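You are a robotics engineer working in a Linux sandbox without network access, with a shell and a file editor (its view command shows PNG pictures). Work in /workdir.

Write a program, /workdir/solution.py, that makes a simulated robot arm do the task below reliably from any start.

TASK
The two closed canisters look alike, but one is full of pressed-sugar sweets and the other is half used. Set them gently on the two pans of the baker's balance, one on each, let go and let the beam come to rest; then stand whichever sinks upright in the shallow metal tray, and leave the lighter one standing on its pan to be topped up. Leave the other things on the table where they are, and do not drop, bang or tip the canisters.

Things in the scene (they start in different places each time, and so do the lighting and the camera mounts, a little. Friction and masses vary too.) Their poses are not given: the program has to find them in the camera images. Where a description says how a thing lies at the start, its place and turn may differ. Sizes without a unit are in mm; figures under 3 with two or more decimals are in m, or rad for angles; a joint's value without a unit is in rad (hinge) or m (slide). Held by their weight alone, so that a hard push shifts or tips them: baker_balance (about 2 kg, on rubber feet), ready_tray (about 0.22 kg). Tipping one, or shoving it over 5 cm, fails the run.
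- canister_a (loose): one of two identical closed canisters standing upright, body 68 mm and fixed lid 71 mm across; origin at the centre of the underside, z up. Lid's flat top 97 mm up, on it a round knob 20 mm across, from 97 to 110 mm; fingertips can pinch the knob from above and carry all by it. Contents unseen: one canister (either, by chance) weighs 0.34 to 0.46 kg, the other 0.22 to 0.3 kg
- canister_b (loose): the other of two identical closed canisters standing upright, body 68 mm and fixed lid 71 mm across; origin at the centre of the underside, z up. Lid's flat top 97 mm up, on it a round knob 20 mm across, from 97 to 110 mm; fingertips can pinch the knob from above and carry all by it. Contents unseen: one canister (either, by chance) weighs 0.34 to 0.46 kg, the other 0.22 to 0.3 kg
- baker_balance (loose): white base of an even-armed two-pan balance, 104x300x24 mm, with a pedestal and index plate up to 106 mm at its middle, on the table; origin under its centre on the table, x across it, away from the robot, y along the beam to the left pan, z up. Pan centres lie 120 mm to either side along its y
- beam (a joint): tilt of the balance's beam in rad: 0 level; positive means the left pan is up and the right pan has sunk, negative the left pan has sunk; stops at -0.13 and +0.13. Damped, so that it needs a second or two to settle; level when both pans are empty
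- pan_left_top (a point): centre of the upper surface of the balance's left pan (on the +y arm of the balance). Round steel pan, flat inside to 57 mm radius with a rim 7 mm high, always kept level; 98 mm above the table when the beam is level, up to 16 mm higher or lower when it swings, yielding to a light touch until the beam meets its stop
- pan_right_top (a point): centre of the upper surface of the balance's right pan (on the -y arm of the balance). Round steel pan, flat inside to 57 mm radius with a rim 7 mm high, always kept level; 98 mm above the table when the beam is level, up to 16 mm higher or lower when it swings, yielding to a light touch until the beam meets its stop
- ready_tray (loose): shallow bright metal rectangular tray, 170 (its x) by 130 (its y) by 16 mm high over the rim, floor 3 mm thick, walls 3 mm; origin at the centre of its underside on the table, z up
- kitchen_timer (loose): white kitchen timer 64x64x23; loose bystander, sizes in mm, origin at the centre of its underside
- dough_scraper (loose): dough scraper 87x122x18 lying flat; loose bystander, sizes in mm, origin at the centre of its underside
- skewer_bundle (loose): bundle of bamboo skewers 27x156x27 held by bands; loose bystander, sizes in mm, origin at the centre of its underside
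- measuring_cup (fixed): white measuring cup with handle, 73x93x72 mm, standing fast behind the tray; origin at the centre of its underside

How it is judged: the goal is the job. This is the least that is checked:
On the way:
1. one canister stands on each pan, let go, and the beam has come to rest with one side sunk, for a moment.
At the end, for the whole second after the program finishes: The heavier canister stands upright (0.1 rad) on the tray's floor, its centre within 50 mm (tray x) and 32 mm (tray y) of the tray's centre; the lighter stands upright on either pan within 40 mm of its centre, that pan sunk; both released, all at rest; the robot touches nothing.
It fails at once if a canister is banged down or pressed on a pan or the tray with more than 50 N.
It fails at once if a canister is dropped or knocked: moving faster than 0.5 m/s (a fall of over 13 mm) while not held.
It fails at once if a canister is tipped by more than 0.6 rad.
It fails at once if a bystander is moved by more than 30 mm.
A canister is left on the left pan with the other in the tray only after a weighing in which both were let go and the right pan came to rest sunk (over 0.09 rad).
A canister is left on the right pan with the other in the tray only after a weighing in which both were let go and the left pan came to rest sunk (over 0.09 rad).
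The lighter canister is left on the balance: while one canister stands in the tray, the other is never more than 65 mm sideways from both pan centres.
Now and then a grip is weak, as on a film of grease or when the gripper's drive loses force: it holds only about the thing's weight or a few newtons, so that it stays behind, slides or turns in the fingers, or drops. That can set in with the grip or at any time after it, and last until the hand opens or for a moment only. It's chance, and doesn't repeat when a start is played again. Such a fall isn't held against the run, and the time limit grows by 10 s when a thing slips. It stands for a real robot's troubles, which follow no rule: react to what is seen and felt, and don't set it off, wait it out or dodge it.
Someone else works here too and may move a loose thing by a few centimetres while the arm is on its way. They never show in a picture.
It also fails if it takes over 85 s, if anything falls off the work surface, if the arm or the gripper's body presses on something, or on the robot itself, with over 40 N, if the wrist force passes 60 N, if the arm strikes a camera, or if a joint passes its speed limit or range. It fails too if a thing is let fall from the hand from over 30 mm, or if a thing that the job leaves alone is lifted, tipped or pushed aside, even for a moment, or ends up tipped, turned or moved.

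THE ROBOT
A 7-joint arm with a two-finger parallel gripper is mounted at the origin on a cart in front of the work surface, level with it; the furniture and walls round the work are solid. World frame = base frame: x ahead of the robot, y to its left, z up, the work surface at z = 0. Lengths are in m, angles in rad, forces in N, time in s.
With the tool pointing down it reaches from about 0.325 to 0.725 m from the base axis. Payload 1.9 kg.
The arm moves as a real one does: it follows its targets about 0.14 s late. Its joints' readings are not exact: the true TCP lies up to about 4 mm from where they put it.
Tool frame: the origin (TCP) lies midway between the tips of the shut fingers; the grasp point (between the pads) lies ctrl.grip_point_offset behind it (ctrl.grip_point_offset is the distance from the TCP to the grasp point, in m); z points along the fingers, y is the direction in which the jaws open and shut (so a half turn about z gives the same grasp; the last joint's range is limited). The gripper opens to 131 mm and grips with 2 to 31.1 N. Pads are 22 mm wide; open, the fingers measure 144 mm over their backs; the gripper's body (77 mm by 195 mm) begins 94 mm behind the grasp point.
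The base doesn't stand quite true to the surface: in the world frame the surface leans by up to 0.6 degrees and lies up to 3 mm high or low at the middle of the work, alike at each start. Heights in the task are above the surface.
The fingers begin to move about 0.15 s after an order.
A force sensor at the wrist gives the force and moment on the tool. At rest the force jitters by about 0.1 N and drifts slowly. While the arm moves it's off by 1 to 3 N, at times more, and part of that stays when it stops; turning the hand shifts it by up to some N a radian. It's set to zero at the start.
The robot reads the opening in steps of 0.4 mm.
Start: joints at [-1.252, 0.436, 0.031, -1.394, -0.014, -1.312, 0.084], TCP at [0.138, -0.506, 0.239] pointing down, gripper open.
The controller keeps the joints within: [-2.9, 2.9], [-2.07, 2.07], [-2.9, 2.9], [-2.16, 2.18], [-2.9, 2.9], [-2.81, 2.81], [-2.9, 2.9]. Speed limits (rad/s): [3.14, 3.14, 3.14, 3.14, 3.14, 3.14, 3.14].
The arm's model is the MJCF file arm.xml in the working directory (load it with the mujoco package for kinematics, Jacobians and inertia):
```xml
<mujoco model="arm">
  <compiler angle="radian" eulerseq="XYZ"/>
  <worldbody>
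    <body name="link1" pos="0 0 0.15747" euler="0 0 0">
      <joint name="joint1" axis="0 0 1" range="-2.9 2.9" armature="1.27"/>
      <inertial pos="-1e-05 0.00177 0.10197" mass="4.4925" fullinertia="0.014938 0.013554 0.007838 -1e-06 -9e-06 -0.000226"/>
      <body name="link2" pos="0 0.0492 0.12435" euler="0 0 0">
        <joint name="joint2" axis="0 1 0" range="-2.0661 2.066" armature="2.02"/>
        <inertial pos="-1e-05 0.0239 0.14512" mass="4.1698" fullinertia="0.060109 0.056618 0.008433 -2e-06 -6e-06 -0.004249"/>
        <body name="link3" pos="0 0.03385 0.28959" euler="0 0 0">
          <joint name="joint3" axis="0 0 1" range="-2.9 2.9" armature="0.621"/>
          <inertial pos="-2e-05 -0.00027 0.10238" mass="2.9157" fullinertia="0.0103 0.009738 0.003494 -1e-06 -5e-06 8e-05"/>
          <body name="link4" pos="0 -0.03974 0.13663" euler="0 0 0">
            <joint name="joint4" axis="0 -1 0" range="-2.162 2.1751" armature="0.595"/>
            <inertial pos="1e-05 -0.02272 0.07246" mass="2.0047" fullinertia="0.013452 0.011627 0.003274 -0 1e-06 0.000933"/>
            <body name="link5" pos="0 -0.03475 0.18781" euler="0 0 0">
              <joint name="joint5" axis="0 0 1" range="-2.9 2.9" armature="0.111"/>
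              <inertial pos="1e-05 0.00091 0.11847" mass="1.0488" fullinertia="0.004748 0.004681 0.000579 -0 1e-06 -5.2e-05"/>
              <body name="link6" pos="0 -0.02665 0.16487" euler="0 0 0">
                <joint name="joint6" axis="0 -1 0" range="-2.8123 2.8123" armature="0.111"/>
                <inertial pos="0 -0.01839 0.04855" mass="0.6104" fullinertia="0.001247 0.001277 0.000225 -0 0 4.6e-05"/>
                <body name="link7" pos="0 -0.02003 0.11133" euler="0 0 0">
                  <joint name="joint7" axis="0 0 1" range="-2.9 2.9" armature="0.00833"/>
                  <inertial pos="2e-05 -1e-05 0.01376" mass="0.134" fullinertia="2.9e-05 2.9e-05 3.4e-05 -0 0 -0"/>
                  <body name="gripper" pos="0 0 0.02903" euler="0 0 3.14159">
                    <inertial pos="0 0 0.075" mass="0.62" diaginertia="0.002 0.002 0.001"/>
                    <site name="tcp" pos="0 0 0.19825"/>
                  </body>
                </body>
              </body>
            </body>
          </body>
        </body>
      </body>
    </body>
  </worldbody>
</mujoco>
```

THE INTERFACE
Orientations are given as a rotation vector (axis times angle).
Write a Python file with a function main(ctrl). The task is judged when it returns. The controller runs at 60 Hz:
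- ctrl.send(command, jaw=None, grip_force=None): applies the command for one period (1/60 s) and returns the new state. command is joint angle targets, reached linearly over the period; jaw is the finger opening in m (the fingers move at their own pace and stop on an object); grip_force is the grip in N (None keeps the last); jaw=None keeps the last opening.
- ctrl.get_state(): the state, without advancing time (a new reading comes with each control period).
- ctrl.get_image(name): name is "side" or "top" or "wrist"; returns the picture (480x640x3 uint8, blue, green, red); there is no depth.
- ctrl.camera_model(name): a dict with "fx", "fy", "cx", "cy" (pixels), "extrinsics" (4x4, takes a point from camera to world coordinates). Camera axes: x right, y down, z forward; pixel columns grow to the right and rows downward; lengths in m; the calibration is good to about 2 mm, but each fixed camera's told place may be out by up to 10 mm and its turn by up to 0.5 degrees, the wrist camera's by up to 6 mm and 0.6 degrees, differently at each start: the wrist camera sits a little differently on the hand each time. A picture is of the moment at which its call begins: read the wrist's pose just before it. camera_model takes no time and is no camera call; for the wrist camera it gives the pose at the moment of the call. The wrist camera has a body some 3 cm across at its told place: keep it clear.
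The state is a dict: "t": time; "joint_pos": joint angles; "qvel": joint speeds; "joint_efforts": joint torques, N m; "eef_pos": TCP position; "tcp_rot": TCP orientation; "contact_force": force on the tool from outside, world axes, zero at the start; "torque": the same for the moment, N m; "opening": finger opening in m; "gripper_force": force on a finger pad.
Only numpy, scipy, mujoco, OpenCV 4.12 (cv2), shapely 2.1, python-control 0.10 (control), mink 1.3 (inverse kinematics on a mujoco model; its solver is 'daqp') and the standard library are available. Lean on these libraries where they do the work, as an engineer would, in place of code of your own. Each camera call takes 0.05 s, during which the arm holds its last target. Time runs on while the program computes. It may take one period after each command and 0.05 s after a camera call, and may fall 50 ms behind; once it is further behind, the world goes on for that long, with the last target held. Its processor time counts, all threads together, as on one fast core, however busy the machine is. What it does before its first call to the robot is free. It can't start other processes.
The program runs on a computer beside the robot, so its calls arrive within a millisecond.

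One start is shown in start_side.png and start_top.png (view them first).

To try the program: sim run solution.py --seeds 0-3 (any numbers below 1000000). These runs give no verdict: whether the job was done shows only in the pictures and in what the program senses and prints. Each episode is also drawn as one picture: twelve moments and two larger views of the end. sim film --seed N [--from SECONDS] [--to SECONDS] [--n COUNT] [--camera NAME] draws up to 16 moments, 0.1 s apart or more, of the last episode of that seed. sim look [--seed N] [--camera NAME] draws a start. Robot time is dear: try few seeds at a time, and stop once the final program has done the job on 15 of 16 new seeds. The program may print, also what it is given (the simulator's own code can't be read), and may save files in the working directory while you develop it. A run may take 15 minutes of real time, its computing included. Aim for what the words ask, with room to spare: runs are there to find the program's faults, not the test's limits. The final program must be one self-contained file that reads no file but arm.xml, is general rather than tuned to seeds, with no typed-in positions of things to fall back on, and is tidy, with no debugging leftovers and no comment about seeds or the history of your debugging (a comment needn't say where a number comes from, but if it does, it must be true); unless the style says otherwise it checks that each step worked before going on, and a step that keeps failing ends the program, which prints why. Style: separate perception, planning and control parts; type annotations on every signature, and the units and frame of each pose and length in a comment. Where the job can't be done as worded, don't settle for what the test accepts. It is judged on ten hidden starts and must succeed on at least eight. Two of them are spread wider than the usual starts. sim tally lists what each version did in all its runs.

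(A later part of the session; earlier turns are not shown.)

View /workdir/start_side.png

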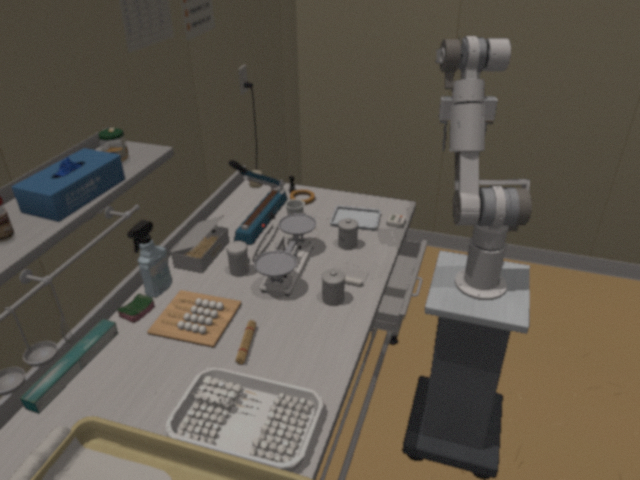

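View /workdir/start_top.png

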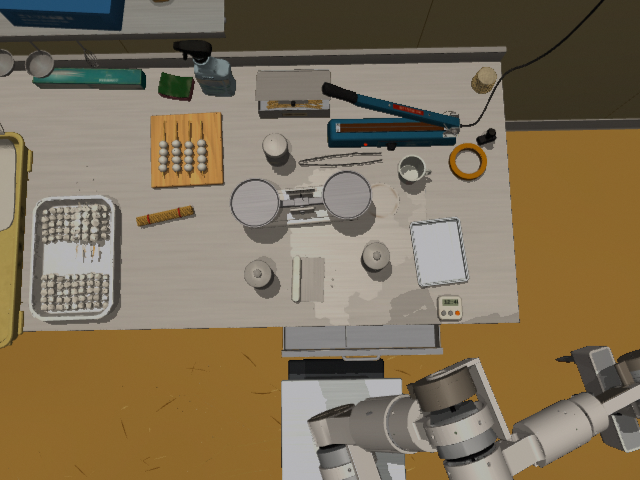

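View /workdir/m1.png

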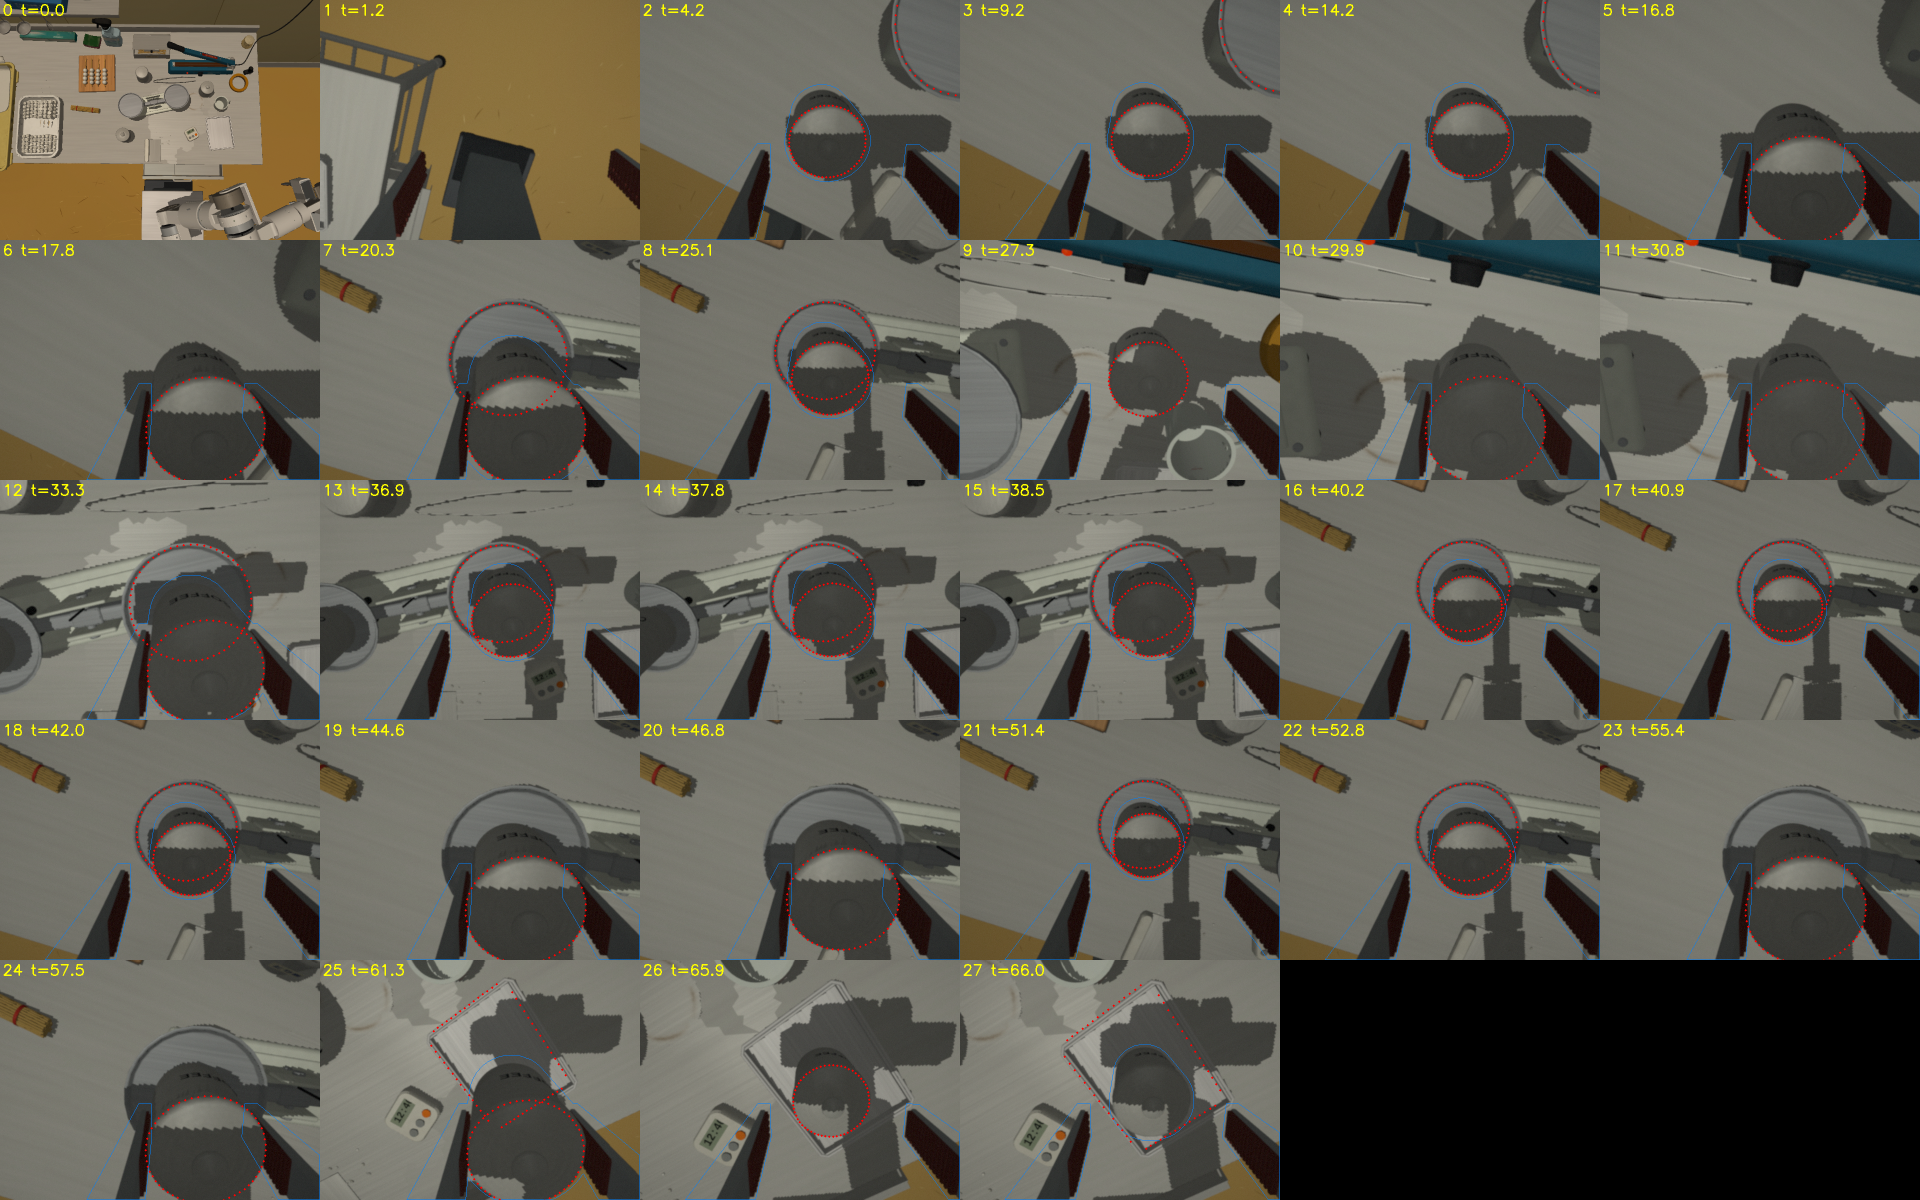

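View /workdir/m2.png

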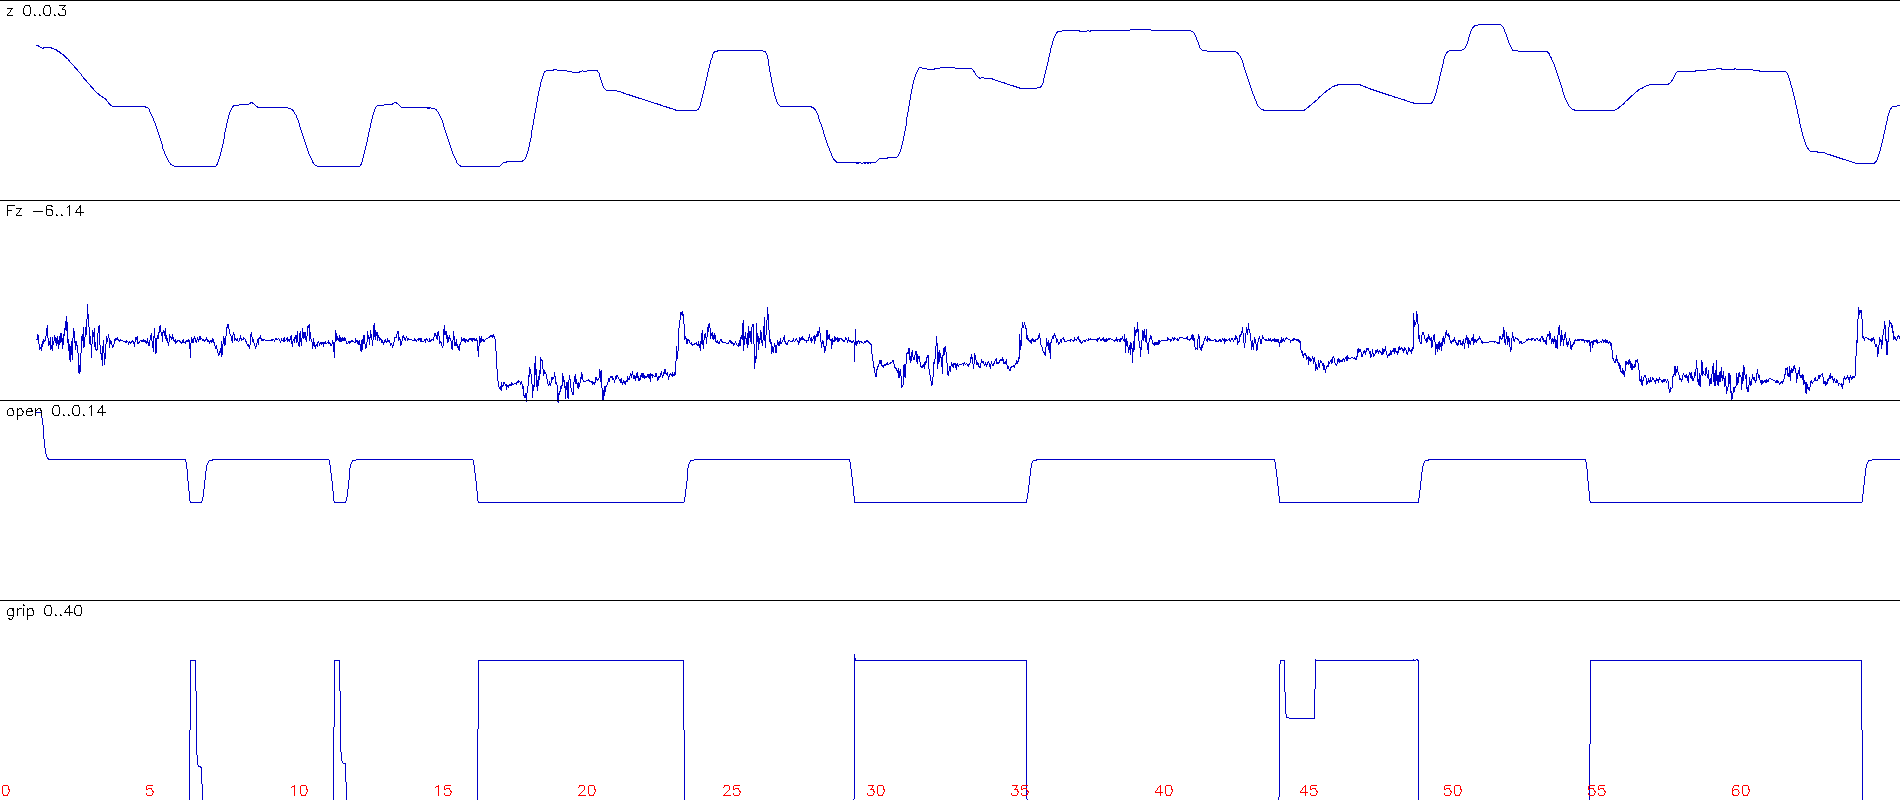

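```bash
cd /workdir; cat > dips.py <<'E'
import sys,pickle,glob,numpy as np
for f in sorted(glob.glob('data/r_*'))[-int(sys.argv[1]):]:
    L,I,E=pickle.load(open(f,'rb'));g=np.array([s['gripper_force'] for s in L]);o=np.array([s['opening'] for s in L]);print(f)
    for i in range(3,len(L)-30):
        if g[i-3:i].min()>26.5 and g[i]<=26.5 and o[i+8]<.074:
            k=i
            while g[k-1]>1:k-=1
            print('  dip t',round(L[i]['t'],2),'after grip',round(L[i]['t']-L[k]['t'],2))
            for n,fn in (('g',lambda s:s['gripper_force']),('o',lambda s:s['opening']*1e3),('Fz',lambda s:s['contact_force'][2]),('z',lambda s:s['eef_pos'][2]*1e3)):print('    %2s'%n,' '.join('%5.1f'%fn(s) for s in L[i-4:i+100:4]))
E
sim run dev.py --seeds 1-3; sim run dev.py --seeds 20;sim run dev.py --seeds 23; python dips.py 6
```

```text
seed 1: ran (51.32 s, 2.88 s of it while the program computed)
  peaks (forces smoothed over 0.04 s; joint_speed as a share of its limit): {'wrist_N': 5.34, 'joint_speed': 0.46}
  printed:
    [  7.1 s] picked up a canister of 3.0 N
    [ 15.4 s] it stands on the right pan, 1 mm from the middle
    [ 21.3 s] picked up a canister of 4.7 N
    [ 29.6 s] it stands on the left pan, 7 mm from the middle
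    [ 33.8 s] the left pan rests 30 mm below the other
    [ 40.5 s] picked up a canister of 4.2 N
    [ 49.8 s] it stands in the tray, 3 mm from the middle
    [ 49.8 s] done
    data/r_1799215644.59.pkl
seed 2: ran (49.6 s, 2.6 s of it while the program computed)
  peaks (forces smoothed over 0.04 s; joint_speed as a share of its limit): {'wrist_N': 4.69, 'joint_speed': 0.38}; upsets: ['baker_balance was moved 19 mm at 2.8 s']
  printed:
    [  7.4 s] picked up a canister of 2.9 N
    [ 15.5 s] it stands on the right pan, 1 mm from the middle
    [ 21.4 s] picked up a canister of 3.8 N
    [ 28.3 s] it stands on the left pan, 5 mm from the middle
    [ 32.3 s] the left pan rests 30 mm below the other
    [ 38.9 s] picked up a canister of 3.8 N
    [ 48.1 s] it stands in the tray, 4 mm from the middle
    [ 48.1 s] done
    data/r_1799215643.81.pkl
seed 3: ran (45.6 s, 2.7 s of it while the program computed)
  peaks (forces smoothed over 0.04 s; joint_speed as a share of its limit): {'wrist_N': 5.3, 'joint_speed': 0.44}; upsets: ['baker_balance was moved 25 mm at 2.7 s']
  printed:
    [  7.0 s] picked up a canister of 4.3 N
    [ 14.8 s] it stands on the right pan, 2 mm from the middle
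    [ 20.7 s] picked up a canister of 2.8 N
    [ 26.9 s] it stands on the left pan, 1 mm from the middle
    [ 30.9 s] the right pan rests 31 mm below the other
    [ 36.7 s] picked up a canister of 4.1 N
    [ 44.1 s] it stands in the tray, 3 mm from the middle
    [ 44.1 s] done
    data/r_1799215637.74.pkl
seed 1 drawn, picture: /workdir/pics/film_8_1.png
seed 2 drawn, picture: /workdir/pics/film_8_2.png
seed 3 drawn, picture: /workdir/pics/film_8_3.png
3 run
seed 20: ran (60.48 s, 2.84 s of it while the program computed)
  peaks (forces smoothed over 0.04 s; joint_speed as a share of its limit): {'wrist_N': 5.05, 'joint_speed': 0.43}; upsets: ['baker_balance was moved 26 mm at 2.7 s']
  printed:
    [  7.4 s] setback: the fingers did not get a firm grip
    [ 11.8 s] picked up a canister of 2.6 N
    [ 19.7 s] it stands on the right pan, 1 mm from the middle
    [ 25.6 s] picked up a canister of 3.9 N
    [ 34.2 s] it stands on the left pan, 3 mm from the middle
    [ 38.4 s] the left pan rests 33 mm below the other
    [ 44.4 s] setback: the fingers did not get a firm grip
    [ 49.9 s] picked up a canister of 4.1 N
    [ 59.0 s] it stands in the tray, 5 mm from the middle
    [ 59.0 s] done
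    data/r_1799215713.12.pkl
seed 20 drawn, picture: /workdir/pics/film_9_20.png
1 run
seed 23: ran (45.6 s, 2.65 s of it while the program computed)
  peaks (forces smoothed over 0.04 s; joint_speed as a share of its limit): {'wrist_N': 5.29, 'joint_speed': 0.46}; upsets: ['baker_balance was moved 27 mm at 4.5 s']
  printed:
    [  6.9 s] picked up a canister of 4.6 N
    [ 15.1 s] it stands on the right pan, 1 mm from the middle
    [ 20.8 s] picked up a canister of 2.3 N
    [ 26.8 s] it stands on the left pan, 2 mm from the middle
    [ 30.8 s] the right pan rests 28 mm below the other
    [ 36.6 s] picked up a canister of 4.2 N
    [ 44.1 s] it stands in the tray, 2 mm from the middle
    [ 44.1 s] done
    data/r_1799215770.16.pkl
seed 23 drawn, picture: /workdir/pics/film_10_23.png
1 run
data/r_1799215554.45.pkl
  dip t 6.8 after grip 0.2
     g  28.0  15.7   6.9   6.6   6.6   0.0   0.0   0.0   0.0   0.0   0.0   0.0   0.0   0.0   0.0   0.0   0.0   0.0   0.0   0.0   0.0   0.0   0.0   0.0   0.0   0.0
     o  68.2  68.6  68.6  68.6  68.6  75.6  88.3  95.7  97.3  97.7  98.1  98.1  98.1  98.1  98.1  98.1  98.1  98.1  98.1  98.1  98.1  98.1  98.1  98.1  98.1  98.1
    Fz   0.4  -0.1   0.0   0.4   0.2  -0.0   0.0  -0.1  -0.2  -0.3   0.0  -0.7  -1.0  -1.4  -1.6  -0.0   0.1   1.1   1.4   0.5   0.5  -0.1  -0.1  -0.1   0.2   0.0
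     z  50.1  50.2  50.1  50.1  50.2  50.1  50.0  50.0  50.0  50.1  50.0  50.4  53.8  61.6  72.5  85.4  99.4 113.2 125.3 134.4 139.9 141.9 142.3 142.4 142.6 142.6
  dip t 11.8 after grip 0.23
     g  28.0  15.7   7.6   7.3   0.0   0.0   0.0   0.0   0.0   0.0   0.0   0.0   0.0   0.0   0.0   0.0   0.0   0.0   0.0   0.0   0.0   0.0   0.0   0.0   0.0   0.0
     o  68.2  68.2  68.6  68.6  69.3  78.8  91.4  96.5  97.7  97.7  98.1  98.1  98.1  98.1  98.1  98.1  98.1  98.1  98.1  98.1  98.1  98.1  98.1  98.1  98.1  98.1
    Fz   0.2   0.2   0.2   0.2  -0.2  -0.3  -0.3  -0.0  -0.1   0.2  -0.3  -0.5  -0.2   0.1  -0.9   0.3  -0.0   0.1   0.1   0.7   0.5   0.5   0.1  -0.3  -0.2  -0.1
     z  50.1  50.1  50.1  50.1  50.1  50.0  49.9  50.0  49.9  50.0  50.0  50.8  55.3  64.0  75.5  88.7 102.8 116.3 127.8 136.1 140.6 142.0 142.2 142.4 142.5 142.6
  dip t 44.54 after grip 0.2
     g  28.0  23.7  16.6  16.2  16.2  16.2  16.2  16.2  16.2  16.2  16.2  16.2  16.2  16.2  16.2  16.2  28.0  28.0  28.0  28.0  28.0  28.0  28.0  28.0  28.0  28.0
     o  68.2  68.2  68.2  68.2  68.2  68.2  68.2  68.2  68.2  68.2  68.2  68.2  68.2  68.2  68.2  68.2  68.2  68.2  68.2  68.2  68.2  68.2  68.2  68.2  68.2  68.2
    Fz   0.0  -0.1   0.1  -0.1  -0.1   0.1   0.0  -0.2  -1.1  -1.4  -1.4  -2.0  -2.4  -2.2  -1.7  -1.7  -2.9  -2.1  -2.2  -2.3  -2.5  -2.9  -2.7  -2.1  -1.9  -1.7
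     z 134.2 134.2 134.2 134.2 134.2 134.2 134.2 134.2 134.3 134.4 135.6 137.8 139.9 142.3 144.9 147.5 149.8 152.4 155.3 158.0 160.6 163.1 165.3 167.4 169.2 170.7
data/r_1799215637.74.pkl
data/r_1799215643.81.pkl
data/r_1799215644.59.pkl
data/r_1799215713.12.pkl
  dip t 5.83 after grip 0.22
     g  28.0  15.7   8.3   8.0   0.1   0.0   0.0   0.0   0.0   0.0   0.0   0.0   0.0   0.0   0.0   0.0   0.0   0.0   0.0   0.0   0.0   0.0   0.0   0.0   0.0   0.0
     o  68.2  68.6  68.6  68.6  69.3  78.8  91.4  96.5  97.7  97.7  98.1  98.1  98.1  98.1  98.1  98.1  98.1  98.1  98.1  98.1  98.1  98.1  98.1  98.1  98.1  98.1
    Fz   0.4   0.2   0.2   0.3   0.2   0.2   0.3   0.3   0.3   0.5   0.3  -0.8  -2.1  -0.4   0.3  -0.2  -0.3   1.3   1.4   2.3   0.3   0.4  -0.0   0.1  -0.2  -0.2
     z  50.5  50.5  50.5  50.5  50.5  50.4  50.4  50.4  50.3  50.4  50.4  51.1  55.4  64.2  75.9  89.3 103.4 116.9 128.3 136.7 141.2 142.5 142.6 142.8 143.0 143.0
  dip t 42.8 after grip 0.18
     g  28.0  15.7   4.0   3.6   3.6   0.0   0.0   0.0   0.0   0.0   0.0   0.0   0.0   0.0   0.0   0.0   0.0   0.0   0.0   0.0   0.0   0.0   0.0   0.0   0.0   0.0
     o  68.2  68.6  68.6  68.6  68.6  73.3  85.1  94.6  97.3  97.7  98.1  98.1  98.1  98.1  98.1  98.1  98.1  98.1  98.1  98.1  98.1  98.1  98.1  98.1  98.1  98.1
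    Fz  -0.0   0.2   0.4   0.1   0.3   0.3   0.4   0.0  -0.2   0.4  -0.1  -0.5  -0.7  -1.0   0.4  -0.5   0.1   0.9   1.3   1.5   1.3   0.2   0.0  -0.3  -0.1  -0.0
     z 128.3 128.3 128.3 128.3 128.3 128.2 128.2 128.2 128.2 128.2 128.2 128.3 130.8 137.6 147.7 160.1 173.8 187.7 200.3 210.2 216.6 219.5 220.3 220.5 220.8 220.8
data/r_1799215770.16.pkl
```

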